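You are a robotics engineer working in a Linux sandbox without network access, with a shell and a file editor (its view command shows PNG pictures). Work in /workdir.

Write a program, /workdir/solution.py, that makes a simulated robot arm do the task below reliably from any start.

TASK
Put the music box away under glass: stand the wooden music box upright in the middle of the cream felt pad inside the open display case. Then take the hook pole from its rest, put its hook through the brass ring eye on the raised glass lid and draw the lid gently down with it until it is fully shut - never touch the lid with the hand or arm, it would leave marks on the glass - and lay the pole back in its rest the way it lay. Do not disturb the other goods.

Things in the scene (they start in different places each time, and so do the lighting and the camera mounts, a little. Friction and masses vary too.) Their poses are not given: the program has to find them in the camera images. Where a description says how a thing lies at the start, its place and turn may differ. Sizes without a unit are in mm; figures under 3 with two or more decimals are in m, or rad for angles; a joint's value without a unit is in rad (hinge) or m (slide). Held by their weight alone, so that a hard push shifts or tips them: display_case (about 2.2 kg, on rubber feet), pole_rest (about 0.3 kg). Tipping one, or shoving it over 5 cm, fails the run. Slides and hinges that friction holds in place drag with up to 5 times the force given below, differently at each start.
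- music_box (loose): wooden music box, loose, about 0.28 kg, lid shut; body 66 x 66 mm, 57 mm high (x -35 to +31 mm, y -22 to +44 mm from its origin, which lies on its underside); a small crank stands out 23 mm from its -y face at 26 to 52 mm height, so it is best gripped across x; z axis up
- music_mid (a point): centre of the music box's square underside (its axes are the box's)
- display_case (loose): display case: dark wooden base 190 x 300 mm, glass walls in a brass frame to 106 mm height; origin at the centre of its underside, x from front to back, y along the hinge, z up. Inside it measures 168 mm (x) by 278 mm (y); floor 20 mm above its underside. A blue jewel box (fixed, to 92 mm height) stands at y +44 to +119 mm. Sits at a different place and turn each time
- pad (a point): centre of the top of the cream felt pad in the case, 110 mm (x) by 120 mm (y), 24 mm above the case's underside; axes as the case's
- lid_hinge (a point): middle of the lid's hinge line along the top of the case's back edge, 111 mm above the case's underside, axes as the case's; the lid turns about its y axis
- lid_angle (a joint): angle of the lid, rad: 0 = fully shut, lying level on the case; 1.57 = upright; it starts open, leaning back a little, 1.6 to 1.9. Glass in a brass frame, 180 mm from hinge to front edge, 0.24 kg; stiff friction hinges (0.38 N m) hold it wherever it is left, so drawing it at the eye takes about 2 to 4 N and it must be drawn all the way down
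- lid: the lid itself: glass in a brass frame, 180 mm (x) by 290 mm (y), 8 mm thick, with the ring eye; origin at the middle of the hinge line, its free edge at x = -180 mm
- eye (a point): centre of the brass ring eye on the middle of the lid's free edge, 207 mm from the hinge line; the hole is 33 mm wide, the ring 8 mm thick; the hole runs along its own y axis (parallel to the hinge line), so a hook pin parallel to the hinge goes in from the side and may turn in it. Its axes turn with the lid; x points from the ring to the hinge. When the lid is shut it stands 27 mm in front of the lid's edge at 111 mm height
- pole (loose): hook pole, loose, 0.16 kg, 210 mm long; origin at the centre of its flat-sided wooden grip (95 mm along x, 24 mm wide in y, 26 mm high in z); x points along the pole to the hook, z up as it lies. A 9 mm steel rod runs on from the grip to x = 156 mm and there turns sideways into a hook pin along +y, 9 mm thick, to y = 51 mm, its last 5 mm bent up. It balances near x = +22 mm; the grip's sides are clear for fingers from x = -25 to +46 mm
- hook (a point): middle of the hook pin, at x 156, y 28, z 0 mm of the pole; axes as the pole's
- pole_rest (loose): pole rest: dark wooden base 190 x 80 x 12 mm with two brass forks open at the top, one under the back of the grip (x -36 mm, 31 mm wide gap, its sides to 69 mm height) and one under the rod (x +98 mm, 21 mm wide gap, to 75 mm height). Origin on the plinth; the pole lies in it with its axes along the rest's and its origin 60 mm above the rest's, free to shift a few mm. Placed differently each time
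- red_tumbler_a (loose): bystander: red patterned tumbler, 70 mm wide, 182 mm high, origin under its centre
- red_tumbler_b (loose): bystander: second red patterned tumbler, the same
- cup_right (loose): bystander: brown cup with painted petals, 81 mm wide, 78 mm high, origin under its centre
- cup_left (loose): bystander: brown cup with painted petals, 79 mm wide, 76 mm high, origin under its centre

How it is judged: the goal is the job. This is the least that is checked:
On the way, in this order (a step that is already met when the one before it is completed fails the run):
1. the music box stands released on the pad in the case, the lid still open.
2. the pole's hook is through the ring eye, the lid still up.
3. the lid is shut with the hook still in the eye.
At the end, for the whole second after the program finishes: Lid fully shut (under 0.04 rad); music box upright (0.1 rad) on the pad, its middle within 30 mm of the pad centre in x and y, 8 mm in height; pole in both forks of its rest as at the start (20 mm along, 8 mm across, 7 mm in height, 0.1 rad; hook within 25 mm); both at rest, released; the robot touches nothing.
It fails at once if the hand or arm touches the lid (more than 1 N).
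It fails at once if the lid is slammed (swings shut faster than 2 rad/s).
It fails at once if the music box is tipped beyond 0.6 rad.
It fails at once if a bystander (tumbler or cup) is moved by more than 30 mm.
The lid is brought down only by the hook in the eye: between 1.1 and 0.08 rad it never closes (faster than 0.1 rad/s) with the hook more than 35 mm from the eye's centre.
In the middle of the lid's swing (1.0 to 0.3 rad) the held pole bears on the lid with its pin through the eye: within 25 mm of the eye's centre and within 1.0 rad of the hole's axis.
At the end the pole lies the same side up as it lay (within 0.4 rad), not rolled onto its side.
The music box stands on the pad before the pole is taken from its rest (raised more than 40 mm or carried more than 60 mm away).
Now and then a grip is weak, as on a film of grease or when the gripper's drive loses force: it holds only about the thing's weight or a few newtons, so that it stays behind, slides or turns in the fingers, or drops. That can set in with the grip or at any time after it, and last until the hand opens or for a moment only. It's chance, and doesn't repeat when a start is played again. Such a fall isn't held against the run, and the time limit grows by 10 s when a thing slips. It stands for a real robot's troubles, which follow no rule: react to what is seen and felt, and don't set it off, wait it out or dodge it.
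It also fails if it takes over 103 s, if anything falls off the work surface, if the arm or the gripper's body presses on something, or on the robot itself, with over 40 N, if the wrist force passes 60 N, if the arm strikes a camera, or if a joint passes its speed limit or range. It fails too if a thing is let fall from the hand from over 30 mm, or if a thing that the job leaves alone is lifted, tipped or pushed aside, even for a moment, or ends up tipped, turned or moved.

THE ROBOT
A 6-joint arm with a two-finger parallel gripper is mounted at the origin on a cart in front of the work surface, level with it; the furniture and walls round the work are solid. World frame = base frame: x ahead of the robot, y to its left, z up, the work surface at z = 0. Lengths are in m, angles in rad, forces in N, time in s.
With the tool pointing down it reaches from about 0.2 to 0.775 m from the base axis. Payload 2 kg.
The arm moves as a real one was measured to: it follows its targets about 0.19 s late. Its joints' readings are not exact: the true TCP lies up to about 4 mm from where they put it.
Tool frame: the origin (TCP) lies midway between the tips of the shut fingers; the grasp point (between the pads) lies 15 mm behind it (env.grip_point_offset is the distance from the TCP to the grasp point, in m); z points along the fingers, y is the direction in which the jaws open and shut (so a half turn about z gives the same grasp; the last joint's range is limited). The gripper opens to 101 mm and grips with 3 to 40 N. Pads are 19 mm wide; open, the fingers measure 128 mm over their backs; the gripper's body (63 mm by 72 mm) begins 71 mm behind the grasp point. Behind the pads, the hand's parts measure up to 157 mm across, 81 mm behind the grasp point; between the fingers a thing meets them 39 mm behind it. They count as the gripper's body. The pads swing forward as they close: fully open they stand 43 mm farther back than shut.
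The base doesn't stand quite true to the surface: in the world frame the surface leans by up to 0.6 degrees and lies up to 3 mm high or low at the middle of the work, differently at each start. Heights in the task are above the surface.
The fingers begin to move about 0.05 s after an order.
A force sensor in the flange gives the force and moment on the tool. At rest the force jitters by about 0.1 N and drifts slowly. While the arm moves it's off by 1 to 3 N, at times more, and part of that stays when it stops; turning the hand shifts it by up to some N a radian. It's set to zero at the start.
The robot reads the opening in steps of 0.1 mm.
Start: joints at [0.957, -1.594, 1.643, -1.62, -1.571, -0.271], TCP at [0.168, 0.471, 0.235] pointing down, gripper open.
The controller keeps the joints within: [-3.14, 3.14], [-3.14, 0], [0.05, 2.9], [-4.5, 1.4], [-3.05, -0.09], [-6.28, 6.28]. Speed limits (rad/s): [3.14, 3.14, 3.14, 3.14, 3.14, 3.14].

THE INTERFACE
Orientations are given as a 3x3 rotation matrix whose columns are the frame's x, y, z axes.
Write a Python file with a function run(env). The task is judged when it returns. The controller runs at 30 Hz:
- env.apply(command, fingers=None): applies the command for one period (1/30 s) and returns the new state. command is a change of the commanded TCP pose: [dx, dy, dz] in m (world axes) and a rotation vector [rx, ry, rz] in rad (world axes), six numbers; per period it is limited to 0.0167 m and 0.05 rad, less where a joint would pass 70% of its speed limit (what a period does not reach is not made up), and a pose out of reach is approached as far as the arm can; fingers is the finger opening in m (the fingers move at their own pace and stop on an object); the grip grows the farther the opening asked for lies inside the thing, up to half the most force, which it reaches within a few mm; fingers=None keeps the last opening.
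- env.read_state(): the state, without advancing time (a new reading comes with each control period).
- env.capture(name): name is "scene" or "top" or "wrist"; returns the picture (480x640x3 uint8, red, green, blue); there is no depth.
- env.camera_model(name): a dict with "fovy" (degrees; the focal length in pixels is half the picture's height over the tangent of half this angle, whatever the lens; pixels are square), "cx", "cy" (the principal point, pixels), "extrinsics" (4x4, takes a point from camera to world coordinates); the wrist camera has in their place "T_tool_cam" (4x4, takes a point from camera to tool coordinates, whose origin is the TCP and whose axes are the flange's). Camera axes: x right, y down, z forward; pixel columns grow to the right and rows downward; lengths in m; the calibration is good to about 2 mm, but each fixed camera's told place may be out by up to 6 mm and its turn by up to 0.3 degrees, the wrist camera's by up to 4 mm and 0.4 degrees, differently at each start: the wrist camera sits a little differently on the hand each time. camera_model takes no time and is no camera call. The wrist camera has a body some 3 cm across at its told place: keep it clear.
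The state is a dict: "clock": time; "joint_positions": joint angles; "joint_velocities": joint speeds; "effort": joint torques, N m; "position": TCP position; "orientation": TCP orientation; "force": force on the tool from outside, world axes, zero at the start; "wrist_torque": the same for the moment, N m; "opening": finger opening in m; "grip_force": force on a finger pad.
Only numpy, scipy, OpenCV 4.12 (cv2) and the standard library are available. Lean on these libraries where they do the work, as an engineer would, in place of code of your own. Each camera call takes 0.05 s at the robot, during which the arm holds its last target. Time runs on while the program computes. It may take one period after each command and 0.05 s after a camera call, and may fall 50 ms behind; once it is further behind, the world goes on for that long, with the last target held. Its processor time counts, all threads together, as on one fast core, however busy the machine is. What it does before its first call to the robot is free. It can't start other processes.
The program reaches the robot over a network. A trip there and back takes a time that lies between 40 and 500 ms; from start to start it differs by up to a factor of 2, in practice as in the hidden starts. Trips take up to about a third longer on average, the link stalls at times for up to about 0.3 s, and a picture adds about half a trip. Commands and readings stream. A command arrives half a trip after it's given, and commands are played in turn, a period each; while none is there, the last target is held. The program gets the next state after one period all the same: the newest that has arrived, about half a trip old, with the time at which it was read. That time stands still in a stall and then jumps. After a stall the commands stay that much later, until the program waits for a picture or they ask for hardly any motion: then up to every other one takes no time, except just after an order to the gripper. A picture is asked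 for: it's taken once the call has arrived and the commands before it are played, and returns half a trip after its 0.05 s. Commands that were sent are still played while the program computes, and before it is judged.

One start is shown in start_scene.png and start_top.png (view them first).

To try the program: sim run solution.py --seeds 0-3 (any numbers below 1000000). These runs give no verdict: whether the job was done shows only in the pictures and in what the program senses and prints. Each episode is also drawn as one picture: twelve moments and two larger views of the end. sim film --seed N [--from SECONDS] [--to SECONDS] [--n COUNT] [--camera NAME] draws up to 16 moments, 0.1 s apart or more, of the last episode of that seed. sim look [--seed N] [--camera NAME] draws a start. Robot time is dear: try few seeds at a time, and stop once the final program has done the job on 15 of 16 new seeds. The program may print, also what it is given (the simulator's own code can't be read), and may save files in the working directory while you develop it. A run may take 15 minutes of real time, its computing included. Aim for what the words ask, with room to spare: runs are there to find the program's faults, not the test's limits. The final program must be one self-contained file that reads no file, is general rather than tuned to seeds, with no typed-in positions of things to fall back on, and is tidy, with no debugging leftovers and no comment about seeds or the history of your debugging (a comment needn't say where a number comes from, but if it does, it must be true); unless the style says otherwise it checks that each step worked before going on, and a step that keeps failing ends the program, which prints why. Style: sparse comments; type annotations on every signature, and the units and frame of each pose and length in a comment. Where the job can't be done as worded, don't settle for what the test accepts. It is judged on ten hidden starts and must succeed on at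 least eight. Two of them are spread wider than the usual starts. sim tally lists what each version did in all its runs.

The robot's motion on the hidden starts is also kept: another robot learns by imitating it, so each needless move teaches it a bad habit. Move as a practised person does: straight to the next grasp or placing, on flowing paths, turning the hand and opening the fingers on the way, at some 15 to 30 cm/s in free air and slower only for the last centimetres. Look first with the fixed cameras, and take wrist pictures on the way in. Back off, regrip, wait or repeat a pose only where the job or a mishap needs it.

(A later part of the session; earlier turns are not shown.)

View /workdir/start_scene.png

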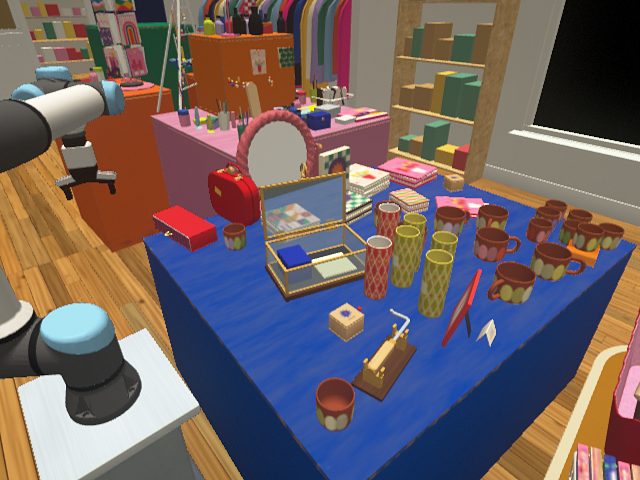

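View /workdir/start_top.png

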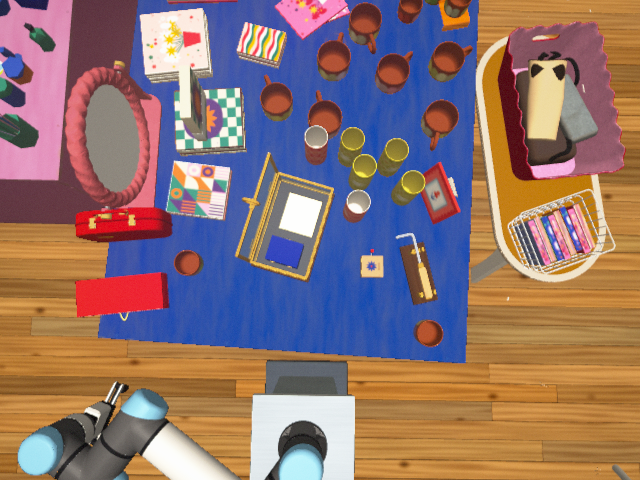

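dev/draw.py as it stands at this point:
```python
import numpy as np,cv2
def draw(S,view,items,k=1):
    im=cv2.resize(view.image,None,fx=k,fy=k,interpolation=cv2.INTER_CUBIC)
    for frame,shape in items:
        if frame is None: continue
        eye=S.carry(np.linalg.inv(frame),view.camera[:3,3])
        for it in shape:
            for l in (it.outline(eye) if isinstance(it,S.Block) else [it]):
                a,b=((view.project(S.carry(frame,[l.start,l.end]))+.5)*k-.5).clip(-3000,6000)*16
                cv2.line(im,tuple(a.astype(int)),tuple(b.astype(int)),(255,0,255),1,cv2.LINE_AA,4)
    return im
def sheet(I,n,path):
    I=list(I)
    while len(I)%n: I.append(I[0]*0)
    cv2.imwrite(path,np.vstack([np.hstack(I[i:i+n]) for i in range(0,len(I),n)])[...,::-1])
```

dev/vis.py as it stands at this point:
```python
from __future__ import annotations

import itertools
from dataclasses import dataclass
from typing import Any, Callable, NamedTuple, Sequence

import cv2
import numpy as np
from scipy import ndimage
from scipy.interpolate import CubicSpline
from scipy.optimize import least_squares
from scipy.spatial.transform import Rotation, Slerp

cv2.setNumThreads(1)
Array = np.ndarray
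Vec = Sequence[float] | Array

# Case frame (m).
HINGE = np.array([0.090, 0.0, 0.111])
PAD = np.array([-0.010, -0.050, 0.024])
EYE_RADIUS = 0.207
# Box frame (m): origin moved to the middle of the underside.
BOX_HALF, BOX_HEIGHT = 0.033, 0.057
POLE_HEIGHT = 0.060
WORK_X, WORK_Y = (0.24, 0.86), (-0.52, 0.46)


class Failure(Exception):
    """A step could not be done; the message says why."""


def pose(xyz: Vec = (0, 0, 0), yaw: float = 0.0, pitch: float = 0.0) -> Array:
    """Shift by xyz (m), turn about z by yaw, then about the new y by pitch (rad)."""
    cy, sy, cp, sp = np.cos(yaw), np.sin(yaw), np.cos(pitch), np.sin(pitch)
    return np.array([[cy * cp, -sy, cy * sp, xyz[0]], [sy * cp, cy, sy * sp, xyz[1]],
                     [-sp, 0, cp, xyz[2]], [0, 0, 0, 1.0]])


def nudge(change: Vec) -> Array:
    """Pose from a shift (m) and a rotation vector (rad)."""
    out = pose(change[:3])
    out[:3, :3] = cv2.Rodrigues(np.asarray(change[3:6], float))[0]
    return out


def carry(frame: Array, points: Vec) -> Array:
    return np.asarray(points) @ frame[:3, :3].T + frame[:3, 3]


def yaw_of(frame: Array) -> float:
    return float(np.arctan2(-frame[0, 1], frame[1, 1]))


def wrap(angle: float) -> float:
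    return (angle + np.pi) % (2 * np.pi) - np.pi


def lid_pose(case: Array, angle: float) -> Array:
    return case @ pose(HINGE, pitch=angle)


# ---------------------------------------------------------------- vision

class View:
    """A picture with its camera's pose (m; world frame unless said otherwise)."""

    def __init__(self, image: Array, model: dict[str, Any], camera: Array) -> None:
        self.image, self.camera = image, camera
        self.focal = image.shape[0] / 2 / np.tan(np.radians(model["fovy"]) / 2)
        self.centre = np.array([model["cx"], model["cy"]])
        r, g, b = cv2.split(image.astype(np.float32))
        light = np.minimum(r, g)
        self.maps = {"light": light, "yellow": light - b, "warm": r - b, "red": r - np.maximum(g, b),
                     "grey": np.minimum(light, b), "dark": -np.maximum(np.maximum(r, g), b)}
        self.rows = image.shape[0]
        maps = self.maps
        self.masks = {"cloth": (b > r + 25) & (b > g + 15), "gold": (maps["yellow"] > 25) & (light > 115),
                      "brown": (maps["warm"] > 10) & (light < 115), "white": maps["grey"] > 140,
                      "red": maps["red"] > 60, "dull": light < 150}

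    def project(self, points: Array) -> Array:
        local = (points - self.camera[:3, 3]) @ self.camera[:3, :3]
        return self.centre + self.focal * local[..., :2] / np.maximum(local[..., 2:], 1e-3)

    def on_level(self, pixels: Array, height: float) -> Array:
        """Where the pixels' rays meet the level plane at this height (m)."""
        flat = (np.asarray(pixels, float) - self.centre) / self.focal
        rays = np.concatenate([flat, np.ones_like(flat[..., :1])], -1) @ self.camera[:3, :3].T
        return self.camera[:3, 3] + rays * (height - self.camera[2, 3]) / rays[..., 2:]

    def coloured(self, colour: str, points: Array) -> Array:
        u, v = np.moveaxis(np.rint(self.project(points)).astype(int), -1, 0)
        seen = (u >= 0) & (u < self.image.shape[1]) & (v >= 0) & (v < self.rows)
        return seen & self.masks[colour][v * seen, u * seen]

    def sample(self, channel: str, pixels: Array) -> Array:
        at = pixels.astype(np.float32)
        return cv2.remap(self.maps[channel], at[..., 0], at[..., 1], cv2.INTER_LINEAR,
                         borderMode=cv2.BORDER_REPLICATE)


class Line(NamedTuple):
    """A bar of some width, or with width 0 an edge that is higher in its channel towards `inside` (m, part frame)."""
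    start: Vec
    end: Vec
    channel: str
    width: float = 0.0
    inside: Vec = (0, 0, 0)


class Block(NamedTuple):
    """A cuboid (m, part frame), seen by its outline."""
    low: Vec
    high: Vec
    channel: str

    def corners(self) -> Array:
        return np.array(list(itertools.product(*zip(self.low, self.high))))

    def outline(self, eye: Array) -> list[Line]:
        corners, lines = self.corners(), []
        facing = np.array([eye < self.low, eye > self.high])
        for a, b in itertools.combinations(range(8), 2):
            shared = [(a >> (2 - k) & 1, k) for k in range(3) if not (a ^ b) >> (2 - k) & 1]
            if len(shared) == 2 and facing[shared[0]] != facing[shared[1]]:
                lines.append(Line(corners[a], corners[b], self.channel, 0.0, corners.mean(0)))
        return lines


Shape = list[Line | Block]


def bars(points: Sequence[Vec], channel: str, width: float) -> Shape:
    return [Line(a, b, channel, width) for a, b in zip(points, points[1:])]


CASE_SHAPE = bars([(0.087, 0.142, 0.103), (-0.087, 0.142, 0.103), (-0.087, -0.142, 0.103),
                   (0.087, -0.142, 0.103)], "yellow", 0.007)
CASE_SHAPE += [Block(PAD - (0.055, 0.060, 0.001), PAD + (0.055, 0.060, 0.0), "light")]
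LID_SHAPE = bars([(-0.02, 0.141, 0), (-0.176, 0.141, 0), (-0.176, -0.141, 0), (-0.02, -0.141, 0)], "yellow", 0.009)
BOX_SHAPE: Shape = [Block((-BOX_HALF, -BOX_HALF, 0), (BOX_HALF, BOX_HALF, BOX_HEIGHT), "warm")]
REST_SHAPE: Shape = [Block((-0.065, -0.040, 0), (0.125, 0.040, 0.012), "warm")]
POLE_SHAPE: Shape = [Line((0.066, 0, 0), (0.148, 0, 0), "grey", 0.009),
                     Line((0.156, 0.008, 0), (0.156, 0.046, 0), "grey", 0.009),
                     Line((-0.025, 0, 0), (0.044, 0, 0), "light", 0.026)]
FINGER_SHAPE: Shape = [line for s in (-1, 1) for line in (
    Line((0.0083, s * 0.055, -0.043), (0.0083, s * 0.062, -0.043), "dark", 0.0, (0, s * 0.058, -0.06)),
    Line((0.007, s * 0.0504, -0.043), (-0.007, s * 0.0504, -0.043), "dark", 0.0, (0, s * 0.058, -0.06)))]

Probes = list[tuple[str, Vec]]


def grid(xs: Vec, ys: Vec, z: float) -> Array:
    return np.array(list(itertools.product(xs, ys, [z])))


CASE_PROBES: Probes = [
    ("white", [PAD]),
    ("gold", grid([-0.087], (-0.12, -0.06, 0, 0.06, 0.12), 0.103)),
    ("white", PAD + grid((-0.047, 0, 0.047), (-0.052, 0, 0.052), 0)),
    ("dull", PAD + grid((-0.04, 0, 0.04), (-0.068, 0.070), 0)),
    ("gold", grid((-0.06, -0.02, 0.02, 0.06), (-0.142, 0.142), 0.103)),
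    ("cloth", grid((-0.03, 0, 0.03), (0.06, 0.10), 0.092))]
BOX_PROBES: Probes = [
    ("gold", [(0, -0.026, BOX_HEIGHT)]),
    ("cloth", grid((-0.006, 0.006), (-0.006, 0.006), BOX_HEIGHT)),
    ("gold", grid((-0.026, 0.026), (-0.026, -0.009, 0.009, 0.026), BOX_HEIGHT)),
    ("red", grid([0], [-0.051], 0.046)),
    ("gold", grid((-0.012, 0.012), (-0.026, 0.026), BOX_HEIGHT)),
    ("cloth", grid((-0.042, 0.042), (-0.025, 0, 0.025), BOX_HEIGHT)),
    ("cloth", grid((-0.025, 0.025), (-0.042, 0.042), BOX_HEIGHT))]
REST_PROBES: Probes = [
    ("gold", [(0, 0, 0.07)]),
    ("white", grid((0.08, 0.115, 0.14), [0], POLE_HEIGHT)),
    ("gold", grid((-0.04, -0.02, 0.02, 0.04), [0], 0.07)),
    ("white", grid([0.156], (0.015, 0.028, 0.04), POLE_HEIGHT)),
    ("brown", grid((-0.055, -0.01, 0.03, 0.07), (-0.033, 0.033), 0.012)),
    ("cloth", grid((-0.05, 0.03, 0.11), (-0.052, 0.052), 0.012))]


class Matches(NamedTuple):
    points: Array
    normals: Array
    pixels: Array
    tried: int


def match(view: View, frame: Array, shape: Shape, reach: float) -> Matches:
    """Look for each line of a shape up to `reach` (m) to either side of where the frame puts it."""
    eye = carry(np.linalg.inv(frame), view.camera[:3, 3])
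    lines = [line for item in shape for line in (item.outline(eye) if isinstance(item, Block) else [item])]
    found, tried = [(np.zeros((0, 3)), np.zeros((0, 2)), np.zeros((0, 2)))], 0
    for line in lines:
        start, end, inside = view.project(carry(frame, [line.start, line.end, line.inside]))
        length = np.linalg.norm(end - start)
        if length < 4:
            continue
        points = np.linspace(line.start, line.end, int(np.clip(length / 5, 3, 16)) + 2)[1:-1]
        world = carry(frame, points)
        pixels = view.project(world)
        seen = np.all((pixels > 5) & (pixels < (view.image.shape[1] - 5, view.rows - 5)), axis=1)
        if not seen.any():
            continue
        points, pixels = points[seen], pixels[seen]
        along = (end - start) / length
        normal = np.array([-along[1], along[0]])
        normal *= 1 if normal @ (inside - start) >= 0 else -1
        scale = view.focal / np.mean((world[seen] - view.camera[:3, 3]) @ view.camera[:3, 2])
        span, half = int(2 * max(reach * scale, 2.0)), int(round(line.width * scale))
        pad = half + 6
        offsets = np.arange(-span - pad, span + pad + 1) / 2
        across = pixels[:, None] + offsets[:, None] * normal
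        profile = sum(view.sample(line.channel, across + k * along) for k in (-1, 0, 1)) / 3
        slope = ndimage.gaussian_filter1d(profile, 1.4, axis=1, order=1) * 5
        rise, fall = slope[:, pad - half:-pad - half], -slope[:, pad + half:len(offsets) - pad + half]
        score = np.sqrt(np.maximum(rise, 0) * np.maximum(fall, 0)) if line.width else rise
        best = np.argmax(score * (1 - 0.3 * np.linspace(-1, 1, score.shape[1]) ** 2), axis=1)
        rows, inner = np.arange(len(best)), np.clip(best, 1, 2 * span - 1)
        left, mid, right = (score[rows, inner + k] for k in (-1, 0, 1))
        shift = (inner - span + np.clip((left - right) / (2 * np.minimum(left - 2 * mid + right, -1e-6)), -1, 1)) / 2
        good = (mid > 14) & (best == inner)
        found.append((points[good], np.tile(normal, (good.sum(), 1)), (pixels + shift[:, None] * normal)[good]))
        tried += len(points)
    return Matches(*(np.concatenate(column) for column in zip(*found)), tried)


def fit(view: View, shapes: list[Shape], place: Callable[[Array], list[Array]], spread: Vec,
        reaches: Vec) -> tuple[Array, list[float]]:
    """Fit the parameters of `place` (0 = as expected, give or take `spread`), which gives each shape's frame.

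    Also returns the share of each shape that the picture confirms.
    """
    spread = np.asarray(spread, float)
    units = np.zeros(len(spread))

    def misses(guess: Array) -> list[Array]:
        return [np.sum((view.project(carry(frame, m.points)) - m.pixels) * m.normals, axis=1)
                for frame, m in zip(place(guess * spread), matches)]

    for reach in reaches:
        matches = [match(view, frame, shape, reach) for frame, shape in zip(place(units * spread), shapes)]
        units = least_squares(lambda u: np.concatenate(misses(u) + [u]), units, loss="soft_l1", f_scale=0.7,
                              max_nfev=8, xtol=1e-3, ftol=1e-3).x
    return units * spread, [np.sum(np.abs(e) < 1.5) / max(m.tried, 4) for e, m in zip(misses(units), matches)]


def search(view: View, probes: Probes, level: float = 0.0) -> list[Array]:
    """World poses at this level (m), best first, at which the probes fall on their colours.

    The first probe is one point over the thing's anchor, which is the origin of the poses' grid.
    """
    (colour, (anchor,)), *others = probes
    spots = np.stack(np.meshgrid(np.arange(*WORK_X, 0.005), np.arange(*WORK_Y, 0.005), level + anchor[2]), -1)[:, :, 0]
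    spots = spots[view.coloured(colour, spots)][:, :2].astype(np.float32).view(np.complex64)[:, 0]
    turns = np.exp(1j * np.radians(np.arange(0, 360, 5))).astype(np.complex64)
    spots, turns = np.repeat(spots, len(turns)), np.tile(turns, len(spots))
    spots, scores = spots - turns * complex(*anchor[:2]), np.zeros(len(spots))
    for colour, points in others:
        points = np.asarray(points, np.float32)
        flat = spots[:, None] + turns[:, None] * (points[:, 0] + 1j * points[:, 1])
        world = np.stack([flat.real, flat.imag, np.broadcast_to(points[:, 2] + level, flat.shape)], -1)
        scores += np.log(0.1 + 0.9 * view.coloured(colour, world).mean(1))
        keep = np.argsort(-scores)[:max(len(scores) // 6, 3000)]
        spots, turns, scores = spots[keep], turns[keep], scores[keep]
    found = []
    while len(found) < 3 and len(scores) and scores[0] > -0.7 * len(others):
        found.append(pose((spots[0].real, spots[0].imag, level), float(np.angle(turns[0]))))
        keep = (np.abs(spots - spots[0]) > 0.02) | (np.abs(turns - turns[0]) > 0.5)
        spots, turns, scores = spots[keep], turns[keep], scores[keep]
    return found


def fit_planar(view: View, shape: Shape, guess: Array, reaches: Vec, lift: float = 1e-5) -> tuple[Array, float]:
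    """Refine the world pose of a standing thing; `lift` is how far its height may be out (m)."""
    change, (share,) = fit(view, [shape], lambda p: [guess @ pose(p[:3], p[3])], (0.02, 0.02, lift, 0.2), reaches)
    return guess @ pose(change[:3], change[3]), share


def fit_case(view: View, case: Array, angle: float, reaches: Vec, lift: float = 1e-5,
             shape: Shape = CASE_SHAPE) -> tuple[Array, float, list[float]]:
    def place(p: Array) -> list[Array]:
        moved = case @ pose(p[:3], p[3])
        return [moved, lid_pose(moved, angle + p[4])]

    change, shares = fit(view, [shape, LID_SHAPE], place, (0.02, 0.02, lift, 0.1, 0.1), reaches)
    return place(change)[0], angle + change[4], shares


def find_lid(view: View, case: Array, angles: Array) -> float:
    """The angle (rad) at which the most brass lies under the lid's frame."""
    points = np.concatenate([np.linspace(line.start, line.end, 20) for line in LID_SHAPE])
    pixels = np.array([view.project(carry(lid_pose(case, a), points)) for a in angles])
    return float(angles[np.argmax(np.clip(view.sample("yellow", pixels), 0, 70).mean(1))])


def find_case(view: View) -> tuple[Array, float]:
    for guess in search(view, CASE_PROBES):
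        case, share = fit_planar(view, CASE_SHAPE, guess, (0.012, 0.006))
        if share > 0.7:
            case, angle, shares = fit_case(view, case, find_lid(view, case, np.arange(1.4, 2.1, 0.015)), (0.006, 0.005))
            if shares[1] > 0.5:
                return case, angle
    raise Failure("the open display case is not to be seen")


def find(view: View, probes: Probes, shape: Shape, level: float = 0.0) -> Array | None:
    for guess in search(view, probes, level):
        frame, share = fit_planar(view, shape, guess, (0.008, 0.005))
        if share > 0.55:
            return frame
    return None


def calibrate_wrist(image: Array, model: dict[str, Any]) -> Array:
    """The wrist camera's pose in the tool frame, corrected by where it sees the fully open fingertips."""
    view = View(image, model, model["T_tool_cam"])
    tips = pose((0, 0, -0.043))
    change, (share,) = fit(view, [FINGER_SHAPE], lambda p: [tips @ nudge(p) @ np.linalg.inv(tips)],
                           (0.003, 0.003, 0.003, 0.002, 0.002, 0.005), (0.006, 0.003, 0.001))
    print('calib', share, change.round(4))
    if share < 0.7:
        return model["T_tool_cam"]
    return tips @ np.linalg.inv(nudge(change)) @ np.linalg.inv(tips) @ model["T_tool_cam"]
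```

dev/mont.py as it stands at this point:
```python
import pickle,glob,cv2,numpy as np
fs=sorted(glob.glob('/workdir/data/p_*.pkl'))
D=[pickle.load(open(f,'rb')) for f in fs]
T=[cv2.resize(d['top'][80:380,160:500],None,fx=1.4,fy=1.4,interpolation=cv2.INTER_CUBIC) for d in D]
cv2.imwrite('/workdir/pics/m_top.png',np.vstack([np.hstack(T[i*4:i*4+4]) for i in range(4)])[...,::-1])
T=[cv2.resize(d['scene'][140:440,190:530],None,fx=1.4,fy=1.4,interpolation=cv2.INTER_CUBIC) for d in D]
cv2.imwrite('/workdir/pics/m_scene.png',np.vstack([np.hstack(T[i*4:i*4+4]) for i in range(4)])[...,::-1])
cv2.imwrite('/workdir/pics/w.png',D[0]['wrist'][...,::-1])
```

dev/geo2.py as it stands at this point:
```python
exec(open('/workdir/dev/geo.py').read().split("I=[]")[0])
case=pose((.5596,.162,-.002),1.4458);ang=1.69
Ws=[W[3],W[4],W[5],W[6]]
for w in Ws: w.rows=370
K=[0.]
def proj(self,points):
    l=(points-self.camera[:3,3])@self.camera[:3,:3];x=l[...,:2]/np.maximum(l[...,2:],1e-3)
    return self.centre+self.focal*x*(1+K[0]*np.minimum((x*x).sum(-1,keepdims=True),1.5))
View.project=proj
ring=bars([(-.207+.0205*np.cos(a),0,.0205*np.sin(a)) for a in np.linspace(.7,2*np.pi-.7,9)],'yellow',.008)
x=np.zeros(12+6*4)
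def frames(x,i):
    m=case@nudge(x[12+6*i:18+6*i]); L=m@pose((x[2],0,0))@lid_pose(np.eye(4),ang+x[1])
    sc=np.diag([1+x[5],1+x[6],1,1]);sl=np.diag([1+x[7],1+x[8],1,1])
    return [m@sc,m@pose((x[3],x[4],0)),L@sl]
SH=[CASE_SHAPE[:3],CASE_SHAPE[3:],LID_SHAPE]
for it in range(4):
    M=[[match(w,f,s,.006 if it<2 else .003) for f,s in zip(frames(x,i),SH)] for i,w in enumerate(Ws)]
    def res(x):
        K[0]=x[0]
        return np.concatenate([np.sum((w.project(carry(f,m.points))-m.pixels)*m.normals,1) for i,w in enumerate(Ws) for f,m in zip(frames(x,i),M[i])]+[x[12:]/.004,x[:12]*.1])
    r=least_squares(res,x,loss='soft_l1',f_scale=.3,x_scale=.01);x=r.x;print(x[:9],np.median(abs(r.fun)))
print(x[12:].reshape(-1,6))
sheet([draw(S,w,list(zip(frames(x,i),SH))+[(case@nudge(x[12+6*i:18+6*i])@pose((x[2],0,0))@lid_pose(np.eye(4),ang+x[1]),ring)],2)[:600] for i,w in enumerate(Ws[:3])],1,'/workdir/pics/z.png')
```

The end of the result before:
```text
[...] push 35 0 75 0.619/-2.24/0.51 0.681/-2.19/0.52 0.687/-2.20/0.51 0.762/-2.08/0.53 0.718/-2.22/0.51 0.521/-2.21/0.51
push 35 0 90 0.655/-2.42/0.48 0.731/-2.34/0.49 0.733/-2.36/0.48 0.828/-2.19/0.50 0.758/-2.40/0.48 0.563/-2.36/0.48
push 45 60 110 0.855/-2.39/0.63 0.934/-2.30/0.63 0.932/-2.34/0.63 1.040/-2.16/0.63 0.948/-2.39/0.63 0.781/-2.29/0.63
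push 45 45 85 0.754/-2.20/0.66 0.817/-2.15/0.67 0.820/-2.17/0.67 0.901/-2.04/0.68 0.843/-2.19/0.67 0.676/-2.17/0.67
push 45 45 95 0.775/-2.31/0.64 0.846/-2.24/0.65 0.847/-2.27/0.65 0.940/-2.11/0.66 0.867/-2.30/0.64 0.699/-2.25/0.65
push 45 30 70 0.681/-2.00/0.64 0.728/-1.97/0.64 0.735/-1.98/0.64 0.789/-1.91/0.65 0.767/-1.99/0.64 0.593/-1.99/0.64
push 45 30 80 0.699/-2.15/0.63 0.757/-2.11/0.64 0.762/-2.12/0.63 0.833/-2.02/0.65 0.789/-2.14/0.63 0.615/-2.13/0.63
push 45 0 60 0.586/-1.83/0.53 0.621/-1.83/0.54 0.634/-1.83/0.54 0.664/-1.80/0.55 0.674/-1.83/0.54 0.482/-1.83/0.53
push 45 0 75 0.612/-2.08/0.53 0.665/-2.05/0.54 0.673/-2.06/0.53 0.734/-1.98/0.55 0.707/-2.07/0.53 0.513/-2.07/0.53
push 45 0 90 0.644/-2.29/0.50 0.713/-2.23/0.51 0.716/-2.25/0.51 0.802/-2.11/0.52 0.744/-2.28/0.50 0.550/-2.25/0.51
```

```bash
cd /workdir; cat > dev/lag.py <<'E'
import numpy as np,pickle,glob
np.set_printoptions(suppress=True,precision=4,linewidth=200)
V,log=pickle.load(open(sorted(glob.glob('/workdir/data/s_*.pkl'))[-1],'rb'))
for s in log[40:68]: print(round(s['clock'],3),s['position'],s['force'].round(1))
o=np.array([(s['clock'],s['opening']) for s in log]);i=np.argmax(o[:,1]<.1);print(o[i-2:i+12].T)
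R0=V[0]['s']['orientation']
A=np.vstack([s['orientation']-R0 for s in log]);f=np.concatenate([s['force'] for s in log]);b=np.linalg.lstsq(A,f,rcond=None)[0];print(b,np.std(f-A@b),np.abs(f-A@b).max())
for v in V: print(v['s']['force']-(v['s']['orientation']-R0)@b)
E
python3 dev/lag.py
```

```text
1.833 [0.2639 0.2771 0.3534] [0.1 0.9 2. ]
1.858 [0.2664 0.2719 0.3566] [-0.3  1.2  3.1]
1.9 [0.2705 0.2633 0.3618] [0.7 0.7 1.2]
1.925 [0.2729 0.2583 0.3648] [1.2 0.4 0.6]
1.967 [0.2767 0.2504 0.3696] [-0.1  2.   0.5]
2.0 [0.2795 0.2444 0.3732] [ 0.2  0.5 -0.5]
2.033 [0.2822 0.2386 0.3767] [ 0.2  1.  -0.1]
2.067 [0.2848 0.2333 0.38  ] [-0.2  0.3 -0.3]
2.092 [0.2866 0.2294 0.3823] [ 0.9  0.4 -0.6]
2.133 [0.2893 0.2236 0.3858] [-1.3  1.7 -0.3]
2.167 [0.2913 0.2193 0.3884] [ 0.8  0.9 -1. ]
2.2 [0.2931 0.2155 0.3907] [ 1.2  0.8 -1.2]
2.233 [0.2946 0.2122 0.3927] [ 2.   0.5 -0.4]
2.267 [0.296  0.2093 0.3945] [1.  0.1 0.6]
2.292 [0.2968 0.2075 0.3955] [1.  0.7 0.7]
2.333 [0.2979 0.2051 0.397 ] [ 0.1 -0.   0.3]
2.367 [0.2985 0.2036 0.3978] [ 0.6  0.4 -0. ]
2.392 [0.2988 0.2028 0.3983] [0.5 0.8 0.3]
2.425 [0.2992 0.202  0.3988] [ 0.1  0.4 -0.1]
2.458 [0.2994 0.2014 0.3991] [-0.2  0.6 -0.3]
2.5 [0.2996 0.2009 0.3994] [-0.1  0.8 -0.3]
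2.533 [0.2998 0.2006 0.3996] [-0.4  1.  -0.3]
2.567 [0.2998 0.2005 0.3997] [-0.3  0.8 -0.6]
2.6 [0.2999 0.2003 0.3998] [-0.3  0.8 -0.5]
2.633 [0.2999 0.2002 0.3999] [-0.2  0.8 -0.3]
2.667 [0.3    0.2002 0.3999] [-0.2  0.8 -0.3]
2.692 [0.3    0.2001 0.3999] [-0.3  0.8 -0.5]
2.733 [0.3    0.2001 0.3999] [-0.4  0.9 -0.5]
[[12.675  12.7083 12.7417 12.7667 12.8083 12.8417 12.875  12.9083 12.9417 12.9667 13.     13.0417 13.075  13.1083]
 [ 0.1008  0.1005  0.0987  0.0971  0.0939  0.0909  0.0876  0.0838  0.0806  0.08    0.08    0.08    0.08    0.08  ]]
[-3.9385  5.7738 -5.2795] 0.7301049022326901 3.0503272435168034
[ 0.0033  0.0154 -0.0804]
[-0.0409 -0.103  -0.0246]
[-0.0129  0.1697  0.1397]
[-0.573   0.3457 -0.3069]
[-0.244   0.4915  0.1506]
[ 0.2597 -0.0059  0.2993]
[0.5477 0.7051 0.2712]
[0.2037 0.5246 0.8398]
[0.2697 0.1178 0.5021]
[-0.2386  0.6311  0.0401]
[0.223  0.0842 0.6633]
[-0.4743  0.0875  0.0996]
[-0.0764  0.2514  0.4146]
[-0.1766  0.267   0.4767]
[-0.2736  0.3566  0.3334]
```

```bash
cd /workdir; python3 - <<'E'
s=open('dev/vis.py').read()
s=s.replace("    print('calib', share, change.round(4))\n","")
s=s.replace("(0.0083, s * 0.055, -0.043), (0.0083, s * 0.062, -0.043)","(0.0088, s * 0.055, -0.044), (0.0088, s * 0.062, -0.044)")
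s=s.replace("(0.007, s * 0.0504, -0.043), (-0.007, s * 0.0504, -0.043)","(0.007, s * 0.0506, -0.044), (-0.007, s * 0.0506, -0.044)")
s=s.replace("(-0.065, -0.040, 0), (0.125, 0.040, 0.012)","(-0.064, -0.040, 0), (0.126, 0.040, 0.012)")
s=s.replace("-0.176, 0.141, 0), (-0.176,","-0.179, 0.141, 0), (-0.179,")
s=s.replace("(0.087, 0.142, 0.103), (-0.087, 0.142, 0.103), (-0.087, -0.142, 0.103),\n                   (0.087, -0.142, 0.103)","(0.087, 0.142, 0.105), (-0.087, 0.142, 0.105), (-0.087, -0.142, 0.105),\n                   (0.087, -0.142, 0.105)")
s=s.replace('''Line((-0.025, 0, 0), (0.044, 0, 0), "light", 0.026)]''','''Line((-0.025, 0, 0), (0.044, 0, 0), "light", 0.026)]
HELD_POLE_SHAPE: Shape = POLE_SHAPE[:2] + [Line((0.040, 0, 0), (0.062, 0, 0), "yellow", 0.02)][:0]''')
open('dev/vis.py','w').write(s)
E
cat > dev/mot.py <<'E'


# ---------------------------------------------------------------- obstacles and paths

CASE_SOLID = Block((-0.095, -0.150, 0), (0.095, 0.150, 0.108), "")
LID_SOLIDS = [Block((-0.183, -0.145, -0.005), (0, 0.145, 0.005), ""),
              Block((-0.233, -0.005, -0.026), (-0.18, 0.005, 0.026), "")]
BOX_SOLID = Block((-0.036, -0.057, 0), (0.036, 0.034, BOX_HEIGHT), "")
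REST_SOLIDS = [Block((-0.064, -0.040, 0), (0.126, 0.040, 0.012), ""), Block((-0.052, -0.026, 0), (0.108, 0.026, 0.076), "")]
POLE_SOLIDS = [Block((-0.052, -0.013, -0.013), (0.16, 0.013, 0.013), ""), Block((0.15, 0, -0.005), (0.162, 0.06, 0.01), "")]
Solids = list[tuple[Array, Block]]

# Balls (x, y, z, radius; m) that cover a carried thing, in its own frame.
BOX_BALLS = np.array([(x, y, 0.02, 0.026) for x in (-0.016, 0.016) for y in (-0.036, 0.016)])
POLE_BALLS = np.array([(x, 0, 0, 0.016) for x in (-0.04, -0.01, 0.02, 0.05)]
                      + [(x, 0, 0, 0.007) for x in (0.08, 0.105, 0.13)] + [(0.156, y, 0, 0.007) for y in (0, 0.025, 0.052)])


def hand_balls(opening: float) -> Array:
    """Balls (x, y, z, radius; m, tool frame) that cover the fingers, the gripper, the camera and the wrist."""
    half = opening / 2
    back = 0.043 * (opening / 0.101) ** 3
    sides = [(half + 0.005, -0.010 - back, 0.011), (half + 0.009, -0.032 - back, 0.014),
             (half + 0.014, -0.052 - back, 0.017), (0.025 + half / 2, -0.098, 0.02)]
    return np.array([(0, s * y, z, r) for y, z, r in sides for s in (-1, 1)]
                    + [(0, 0, z, 0.042) for z in (-0.12, -0.16, -0.2)]
                    + [(0.083, -0.02, -0.174, 0.026), (0.05, -0.01, -0.19, 0.026), (0, 0, -0.265, 0.055), (0, 0, -0.333, 0.065)])


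class Goods:
    """Distance to the other goods: the space that neither fixed camera sees the cloth through (m, world frame)."""
    CELL, TALLEST = 0.01, 0.19

    def __init__(self, top: View, scene: View, known: Solids) -> None:
        self.origin = np.array([0.15, -0.65, 0.005])
        cells = self.origin + self.CELL * np.moveaxis(np.indices((85, 125, 19), np.float32), 0, -1)
        _, labels, stats, _ = cv2.connectedComponentsWithStats(top.masks["cloth"].astype(np.uint8))
        cloth = (labels == 1 + np.argmax(stats[1:, cv2.CC_STAT_AREA])).astype(np.uint8)
        table = cv2.fillConvexPoly(np.zeros_like(cloth), cv2.convexHull(cv2.findNonZero(cloth)), 1)
        free = top.masks["cloth"].astype(np.uint8)
        for frame, block in known:
            hull = cv2.convexHull(np.rint(top.project(carry(frame, block.corners()))).astype(np.int32))
            cv2.polylines(cv2.fillConvexPoly(free, hull, 1), [hull], True, 1, 4)
        top.masks["table"] = ndimage.binary_erosion(table, iterations=3)
        top.masks["goods"] = ndimage.binary_opening(free == 0, iterations=2)
        scene.masks["open"] = ndimage.binary_erosion(scene.masks["cloth"], iterations=3)
        filled = top.coloured("table", cells[:, :, :1]) & top.coloured("goods", cells) & ~scene.coloured("open", cells)
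        filled = np.logical_and.accumulate(filled | (cells[..., 2] < 0.03) & filled[:, :, 3:4], axis=2) & filled[:, :, 3:4]
        self.field = ndimage.distance_transform_edt(~np.pad(filled, ((0, 0), (0, 0), (0, 10))), self.CELL) - self.CELL / 2

    def distance(self, points: Array) -> Array:
        index = np.moveaxis((points - self.origin) / self.CELL, -1, 0)
        return ndimage.map_coordinates(self.field, index, order=1, mode="nearest")


def clearance(path: Array, balls: Array, goods: Goods, solids: Solids) -> Array:
    """For each tool pose of a path, the least gap (m) between the balls and anything around."""
    centres = balls[:, :3] @ path[:, :3, :3].transpose(0, 2, 1) + path[:, None, :3, 3]
    gaps = goods.distance(centres)
    for frame, block in solids:
        local = (centres - frame[:3, 3]) @ frame[:3, :3]
        beyond = np.maximum(block.low - local, local - block.high)
        gaps = np.minimum(gaps, np.linalg.norm(np.maximum(beyond, 0), axis=-1) + np.minimum(beyond.max(-1), 0))
    return (gaps - balls[:, 3]).min(1)


Leg = tuple[Array, float]
PERIOD = 1 / 30
FAST, NEAR, SLOW = 0.28, 0.12, 0.045  # m/s
TURN_RATE = 1.1  # rad/s


def glide(start: Array, legs: Sequence[Leg], ease: int = 13) -> Array:
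    """One tool pose per period along legs of (world pose, speed in m/s), rounded off over `ease` periods."""
    poses = np.array([start] + [leg[0] for leg in legs])
    turns = Rotation.from_matrix(poses[:, :3, :3])
    spans = np.maximum(np.linalg.norm(np.diff(poses[:, :3, 3], axis=0), axis=1) / [leg[1] for leg in legs],
                       (turns[1:] * turns[:-1].inv()).magnitude() / TURN_RATE)
    knots = np.concatenate([[0], np.cumsum(spans + 1e-6)])
    times = np.clip(np.arange(2 - ease, knots[-1] / PERIOD + ease) * PERIOD, 0, knots[-1])
    rough = np.zeros((len(times), 4, 4))
    rough[:, :3, :3] = Slerp(knots, turns)(times).as_matrix()
    rough[:, :, 3] = np.transpose([np.interp(times, knots, poses[:, k, 3]) for k in range(4)])
    window = np.hanning(ease + 2)[1:-1]
    path = np.lib.stride_tricks.sliding_window_view(rough, ease, axis=0) @ (window / window.sum())
    u, _, vt = np.linalg.svd(path[:, :3, :3])
    path[:, :3, :3] = u @ vt
    return path


def raised(frame: Array, height: float) -> Array:
    return pose((0, 0, height)) @ frame


def between(a: Array, b: Array, share: float) -> Array:
    out = pose(a[:3, 3] + share * (b[:3, 3] - a[:3, 3]))
    out[:3, :3] = Slerp([0, 1], Rotation.from_matrix([a[:3, :3], b[:3, :3]]))(share).as_matrix()
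    return out


def hand_pose(xyz: Vec, yaw: float, lean: float) -> Array:
    """Tool pose with the TCP at xyz (m), pointing down and by `lean` towards the heading `yaw` (rad)."""
    return pose(xyz, yaw, -lean) @ np.diag([1.0, -1.0, -1.0, 1.0])


# ---------------------------------------------------------------- the arm

class Slip(Exception):
    """The held thing has moved in the fingers or left them."""


class Arm:
    """Streams paths to the robot and keeps the commanded tool pose (m, world frame)."""

    def __init__(self, env: Any) -> None:
        self.env, self.state = env, env.read_state()
        self.target = self.measured()
        self.held_width: float | None = None
        self.model = env.camera_model("wrist")
        self.mount = self.model["T_tool_cam"]

    def measured(self) -> Array:
        out = pose(self.state["position"])
        out[:3, :3] = self.state["orientation"]
        return out

    def step(self, goal: Array, fingers: float | None = None) -> None:
        turn = Rotation.from_matrix(goal[:3, :3] @ self.target[:3, :3].T).as_rotvec()
        self.state = self.env.apply(np.concatenate([goal[:3, 3] - self.target[:3, 3], turn]), fingers)
        self.target = goal

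    def move(self, legs: Sequence[Leg], fingers: float | None = None, ease: int = 13) -> None:
        for goal in glide(self.target, legs, ease):
            self.step(goal, fingers)
            if self.held_width is not None and self.state["opening"] < self.held_width - 0.005:
                raise Slip

    def wait(self, periods: int, fingers: float | None = None) -> None:
        for _ in range(periods):
            self.step(self.target, fingers)

    def grip(self, width: float) -> bool:
        """Close on a thing about this wide (m); tells whether it is there."""
        for _ in range(75):
            self.step(self.target, width - 0.014)
            if self.state["grip_force"] > 12 or self.state["opening"] < width - 0.008:
                break
        self.held_width = self.state["opening"] if abs(self.state["opening"] - width) < 0.006 else None
        return self.held_width is not None

    def release(self, opening: float) -> None:
        self.held_width = None
        self.wait(8, opening)

    def fixed_view(self, name: str) -> View:
        model = self.env.camera_model(name)
        return View(self.env.capture(name), model, model["extrinsics"])

    def wrist_view(self) -> View:
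        self.wait(5)
        image = self.env.capture("wrist")
        self.state = self.env.read_state()
        view = View(image, self.model, self.measured() @ self.mount)
        view.rows = 300
        return view
E
cat > dev/job.py <<'E'


# ---------------------------------------------------------------- the job

BOX_LEAN, POLE_LEAN = np.radians(20), np.radians(40)
BOX_OPENING, POLE_OPENING = 0.088, 0.046
POLE_WIDTH = 0.024
PLAY = 0.012
PIN = np.array([0.156, 0.024, 0.0])
MARGIN = 0.03


class Job:
    def __init__(self, env: Any) -> None:
        self.arm = arm = Arm(env)
        top, scene = arm.fixed_view("top"), arm.fixed_view("scene")
        arm.mount = calibrate_wrist(env.capture("wrist"), arm.model)
        self.case, self.angle = find_case(top)
        self.box, self.rest = find(top, BOX_PROBES, BOX_SHAPE), find(top, REST_PROBES, REST_SHAPE)
        if self.box is None or self.rest is None:
            raise Failure("the music box or the pole in its rest is not to be seen")
        self.pole = raised(self.rest, POLE_HEIGHT)
        self.goods = Goods(top, scene, self.solids())
        self.top_error = np.zeros(3)

    def solids(self, without: str = "") -> Solids:
        things = {"case": (self.case, [CASE_SOLID]), "lid": (lid_pose(self.case, self.angle), LID_SOLIDS),
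                  "box": (self.box, [BOX_SOLID]), "rest": (self.rest, REST_SOLIDS), "pole": (self.pole, POLE_SOLIDS)}
        return [(frame, block) for name, (frame, blocks) in things.items() if name not in without for block in blocks]

    def route(self, start: Array, goal: Array, balls: Array, without: str = "") -> list[Leg]:
        solids, best = self.solids(without), (np.inf, [])
        thirds = [between(start, goal, share) for share in (0.15, 0.85)]
        for rise, inward in itertools.product((0, 0.04, 0.08, 0.13, 0.19), (0, 0.06, 0.12)):
            for ends in (thirds, (start, goal)):
                vias = [via.copy() for via in ends]
                for via in vias:
                    via[2, 3] = max(via[2, 3], min(start[2, 3], goal[2, 3]) + rise)
                middle = between(*vias, 0.5)
                middle[:2, 3] *= 1 - min(inward / np.linalg.norm(middle[:2, 3]), 1 - min(0.3 / np.linalg.norm(middle[:2, 3]), 1))
                legs = [(via, FAST) for via in (vias[0], middle, vias[1], goal)]
                path = glide(start, legs)
                if len(path) * PERIOD < best[0]:
                    gaps = clearance(path[::2], balls, self.goods, solids)
                    cost = len(path) * PERIOD + 1000 * np.sum(np.maximum(MARGIN - gaps, 0) ** 2) + 100 * max(0.015 - gaps.min(), 0)
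                    if cost < best[0]:
                        best, info = (cost, legs), (rise, inward, gaps.min())
        note('route', info)
        return best[1]

    def box_grasp(self) -> Array:
        options = [hand_pose((0, 0, 0.042), yaw, BOX_LEAN) @ pose((0, 0, 0.028)) for yaw in (np.pi / 2, -np.pi / 2)]

        def cost(grasp: Array) -> float:
            path = np.array([raised(self.box @ grasp, h) for h in (0, 0.03, 0.06, 0.1)])
            gap = clearance(path, hand_balls(BOX_OPENING), self.goods, self.solids("box")).min()
            note('boxgap', gap)
            return abs(wrap(yaw_of(path[0]) - np.pi - yaw_of(self.case))) + 200 * max(0.02 - gap, 0)

        return min(options, key=cost)

    def stow_box(self) -> None:
        arm = self.arm
        grasp = self.box_grasp()
        arm.move(self.route(arm.target, raised(self.box @ grasp, 0.10), hand_balls(0.1)), BOX_OPENING)
        view = arm.wrist_view()
        seen, share = fit_planar(view, BOX_SHAPE, self.box, (0.02, 0.008, 0.003), 0.004)
        note('box', seen, self.box, share)
        self.top_error = seen[:3, 3] - self.box[:3, 3]
        shift = pose((*self.top_error[:2], 0))
        self.box, self.case, self.rest, self.pole = seen, shift @ self.case, shift @ self.rest, shift @ self.pole
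        self.goods.origin += shift[:3, 3]
        arm.move([(raised(self.box @ grasp, 0.06), 0.2), (raised(self.box @ grasp, 0.015), 0.2), (self.box @ grasp, 0.08)])
        if not arm.grip(2 * BOX_HALF):
            raise Slip
        held = np.linalg.inv(grasp)
        spot = pose(PAD, -yaw_of(grasp) + np.pi)
        balls = np.vstack([hand_balls(0.066), np.c_[carry(held, BOX_BALLS[:, :3]), BOX_BALLS[:, 3]]])
        lifted = raised(arm.target, 0.04)
        arm.move([(lifted, NEAR)] + self.route(lifted, raised(self.case @ spot @ grasp, 0.12), balls, "box"))
        view = arm.wrist_view()
        case, _, shares = fit_case(view, self.case, self.angle, (0.015, 0.006, 0.003), 0.004, CASE_SHAPE[:3])
        note('case', case, self.case, shares)
        self.case = case
        down = self.case @ spot @ grasp
        arm.move([(raised(down, 0.09), NEAR), (raised(down, 0.016), 0.16), (raised(down, 0.001), SLOW)])
        arm.wait(4)
        arm.release(BOX_OPENING - 0.004)
        self.box = self.case @ spot

    def take_pole(self) -> None:
        arm = self.arm
        grasp = hand_pose((0.022, 0, 0), 0, POLE_LEAN) @ pose((0, 0, 0.016))
        out = raised(arm.target, 0.10)
        hover = pose((0, 0, 0.045)) @ self.pole @ grasp @ pose((0, 0, -0.05))
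        legs = [(out, 0.2)] + self.route(out, hover, hand_balls(0.08), "box")
        for k, goal in enumerate(glide(arm.target, legs)):
            arm.step(goal, POLE_OPENING if k > 30 else None)
        view = arm.wrist_view()
        top = arm.fixed_view("top")
        box, share = fit_planar(top, BOX_SHAPE, pose(-self.top_error * (1, 1, 0)) @ self.box, (0.012, 0.005))
        case, *_ = fit_case(top, pose(-self.top_error * (1, 1, 0)) @ self.case, self.angle, (0.012, 0.005))
        note('on pad', np.linalg.inv(case @ pose(PAD)) @ box, share)
        rest, pole = self.rest, self.pole
        change, shares = fit(view, [REST_SHAPE, POLE_SHAPE], lambda p: [rest @ pose(p[:3], p[3]), rest @ pose(p[:3], p[3]) @ pose((p[4], p[5], POLE_HEIGHT), p[6])],
                             (0.02, 0.02, 0.004, 0.1, 0.004, 0.003, 0.03), (0.012, 0.006, 0.003))
        note('rest', change, shares)
        self.rest = rest @ pose(change[:3], change[3])
        self.pole = self.rest @ pose((change[4], change[5], POLE_HEIGHT), change[6])
        at = self.pole @ grasp
        arm.move([(raised(at, 0.02) @ pose((0, 0, -0.01)), 0.16), (at, 0.07)])
        if not arm.grip(POLE_WIDTH):
            raise Slip
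        self.held = np.linalg.inv(grasp)
        self.lay = self.pole

    def see_held(self, view: View) -> Array:
        tool = self.arm.measured()
        pivot = pose((0.022, 0, 0))
        base = self.held @ pivot

        def place(p):
            return [tool @ base @ nudge(p) @ np.linalg.inv(pivot)]
        change, shares = fit(view, [HELD_POLE_SHAPE], place, (0.003, 0.001, 0.002, 0.01, 0.05, 0.01), (0.02, 0.008, 0.003))
        note('held', change, shares)
        return np.linalg.inv(tool) @ place(change)[0]

    def hooked(self, angle: float, slope: float, offset: Vec = (0, 0, 0)) -> Array:
        eye = HINGE + EYE_RADIUS * np.array([-np.cos(angle), 0, np.sin(angle)])
        return self.case @ pose(eye + offset, 0, slope) @ pose(-PIN) @ np.linalg.inv(self.held)

    def shut_lid(self) -> None:
        arm = self.arm
        balls = np.vstack([hand_balls(POLE_WIDTH), np.c_[carry(self.held, POLE_BALLS[:, :3]), POLE_BALLS[:, 3]]])
        lifted = raised(arm.target, 0.045)
        s0 = np.radians(15)
        arm.move([(lifted, 0.1)] + self.route(lifted, self.hooked(self.angle, s0, (-0.01, -0.07, 0.015)), balls, "pole box"))
        view = arm.wrist_view()
        case, angle, shares = fit_case(view, self.case, self.angle, (0.015, 0.006, 0.003), 0.004)
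        note('case2', case, self.case, angle, self.angle, shares)
        self.case, self.angle = case, angle
        self.held = self.see_held(view)
        arm.move([(self.hooked(angle, s0, (0, -0.045, -0.002)), 0.08), (self.hooked(angle, s0, (0, 0, -0.002)), 0.06)])
        note('hooked', arm.state['clock'])
        self.see_held(arm.wrist_view()); arm.fixed_view('scene')
        for a0, a1 in ((angle, 1.0), (1.0, 0.5), (0.5, 0.0)):
            legs = []
            for a in np.linspace(a0, a1, 15):
                slope = np.interp(a, (0, 1.2, 2), (np.radians(75), s0, s0))
                legs.append((self.hooked(a, slope, PLAY * np.array([-np.sin(a), 0, -np.cos(a)])), 0.08 if a > 0.1 else 0.03))
            arm.move(legs)
            view = arm.wrist_view()
            held = self.see_held(view)
            case, got, shares = fit_case(view, self.case, a1, (0.015, 0.006, 0.003), 0.004)
            note('lid', arm.state['clock'], a1, got, case, shares)
            self.held = held
        self.angle = 0
        slope = np.radians(75)
        arm.move([(self.hooked(0, slope), 0.05), (self.hooked(0, slope, (0, -0.048, 0)), 0.07), (self.hooked(0, slope, (0, -0.05, 0.05)), 0.15)])
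        down = self.lay @ np.linalg.inv(self.held)
        arm.move(self.route(arm.target, raised(down, 0.05), balls, "pole box"))
        self.held = self.see_held(arm.wrist_view())
        down = self.lay @ np.linalg.inv(self.held)
        arm.move([(raised(down, 0.03), 0.08), (raised(down, 0.001), SLOW)])
        arm.wait(4)
        arm.release(POLE_OPENING)
        arm.move([(raised(arm.target, 0.05) @ pose((0, 0, -0.05)), 0.2)])
        arm.wrist_view()


def run(env: Any) -> None:
    job = Job(env)
    job.stow_box()
    job.take_pole()
    job.shut_lid()
E
cat > dev/wrap.py <<'E'


import pickle as _pk, time as _tm, traceback as _tb
np.set_printoptions(suppress=True, precision=4, linewidth=200)
_E = [None]
def note(*a):
    f = lambda x: np.r_[x[:3, 3], yaw_of(x)].round(4) if isinstance(x, np.ndarray) and x.shape == (4, 4) else (np.round(x, 4) if not isinstance(x, str) else x)
    print('%.1f' % _E[0].read_state()['clock'], *map(f, a))
class _Log:
    def __init__(s, e): s.e = e; s.log = []; s.views = []; s.grip_point_offset = e.grip_point_offset
    def apply(s, c, fingers=None):
        r = s.e.apply(c, fingers); s.log.append(dict(r, cmd=c, f=fingers)); return r
    def read_state(s): return s.e.read_state()
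    def camera_model(s, n): return s.e.camera_model(n)
    def capture(s, n):
        im = s.e.capture(n); s.views.append(dict(n=n, im=im, m=s.e.camera_model(n), s=s.e.read_state(), k=len(s.log))); return im
_run = run
def run(env):
    e = _Log(env); _E[0] = e
    try: _run(e)
    except Exception: print(_tb.format_exc())
    name = '/workdir/data/r_%d.pkl' % (_tm.time_ns() // 1000000 % 10**8)
    print(name)
    _pk.dump((e.views, e.log), open(name, 'wb'))
E
cat dev/vis.py dev/mot.py dev/job.py dev/wrap.py > dev/try.py
cat > dev/t2.py <<'E'
import pickle,glob,sys,numpy as np,time,importlib,cv2
S=importlib.import_module('try')
from draw import sheet
D=[pickle.load(open(f,'rb')) for f in sorted(glob.glob('/workdir/data/p_*.pkl'))]
class Env:
    def __init__(s,d): s.d=d
    def read_state(s): return s.d['s']
    def capture(s,n): return s.d[n]
    def camera_model(s,n): return s.d[n+'_m']
I=[]
for d in D:
    e=Env(d);S._E[0]=e;t=time.time();j=S.Job(e);t1=time.time()
    g=j.box_grasp();j.route(j.arm.target,S.raised(j.box@g,.1),S.hand_balls(.1));print('time',t1-t,time.time()-t1)
    h=(j.goods.field<0).sum(2)
    I.append(cv2.resize(cv2.applyColorMap((h[::-1,::-1]*13).astype(np.uint8),cv2.COLORMAP_VIRIDIS)[...,::-1],None,fx=3,fy=3,interpolation=0))
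sheet(I,4,'/workdir/pics/z.png')
E
python3 dev/t2.py
```

View /workdir/pics/z.png

```text
0.0 boxgap 0.0287
0.0 boxgap 0.0874
0.0 route [0.     0.     0.0666]
time 0.39284777641296387 0.02306056022644043
0.0 boxgap 0.1038
0.0 boxgap 0.0995
0.0 route [0.    0.    0.098]
time 0.30379366874694824 0.028801918029785156
0.0 boxgap 0.01
0.0 boxgap 0.0309
0.0 route [0.     0.     0.0581]
time 0.29639124870300293 0.021627426147460938
0.0 boxgap 0.0364
0.0 boxgap 0.0632
0.0 route [0.     0.06   0.0324]
time 0.2835969924926758 0.02827739715576172
0.0 boxgap 0.0823
0.0 boxgap 0.0482
0.0 route [0.     0.     0.0973]
time 0.2879760265350342 0.023247718811035156
0.0 boxgap 0.0483
0.0 boxgap 0.08
0.0 route [0.     0.     0.0814]
time 0.3025350570678711 0.0295867919921875
0.0 boxgap 0.0148
0.0 boxgap 0.0391
0.0 route [0.     0.     0.0776]
time 0.3021862506866455 0.020286083221435547
0.0 boxgap 0.1373
0.0 boxgap 0.1183
0.0 route [0.     0.     0.0911]
time 0.2727055549621582 0.02242755889892578
0.0 boxgap 0.0233
0.0 boxgap 0.0324
0.0 route [0.     0.     0.0409]
time 0.2997615337371826 0.021647214889526367
0.0 boxgap 0.0289
0.0 boxgap 0.0461
0.0 route [0.     0.     0.0764]
time 0.27495884895324707 0.026813268661499023
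0.0 boxgap 0.0455
0.0 boxgap 0.0368
0.0 route [0.     0.     0.0835]
time 0.28414058685302734 0.024321794509887695
0.0 boxgap 0.1084
0.0 boxgap 0.0643
0.0 route [0.     0.     0.0847]
time 0.32323551177978516 0.025225400924682617
0.0 boxgap 0.037
0.0 boxgap 0.0137
0.0 route [0.     0.     0.0589]
time 0.317305326461792 0.024387121200561523
0.0 boxgap 0.03
0.0 boxgap 0.0225
0.0 route [0.     0.     0.0583]
time 0.2822704315185547 0.03057098388671875
0.0 boxgap 0.0243
0.0 boxgap 0.0282
0.0 route [0.     0.     0.0563]
time 0.36043763160705566 0.02677750587463379
0.0 boxgap 0.0852
0.0 boxgap 0.0438
0.0 route [0.     0.     0.0797]
time 0.3443009853363037 0.02747201919555664
```

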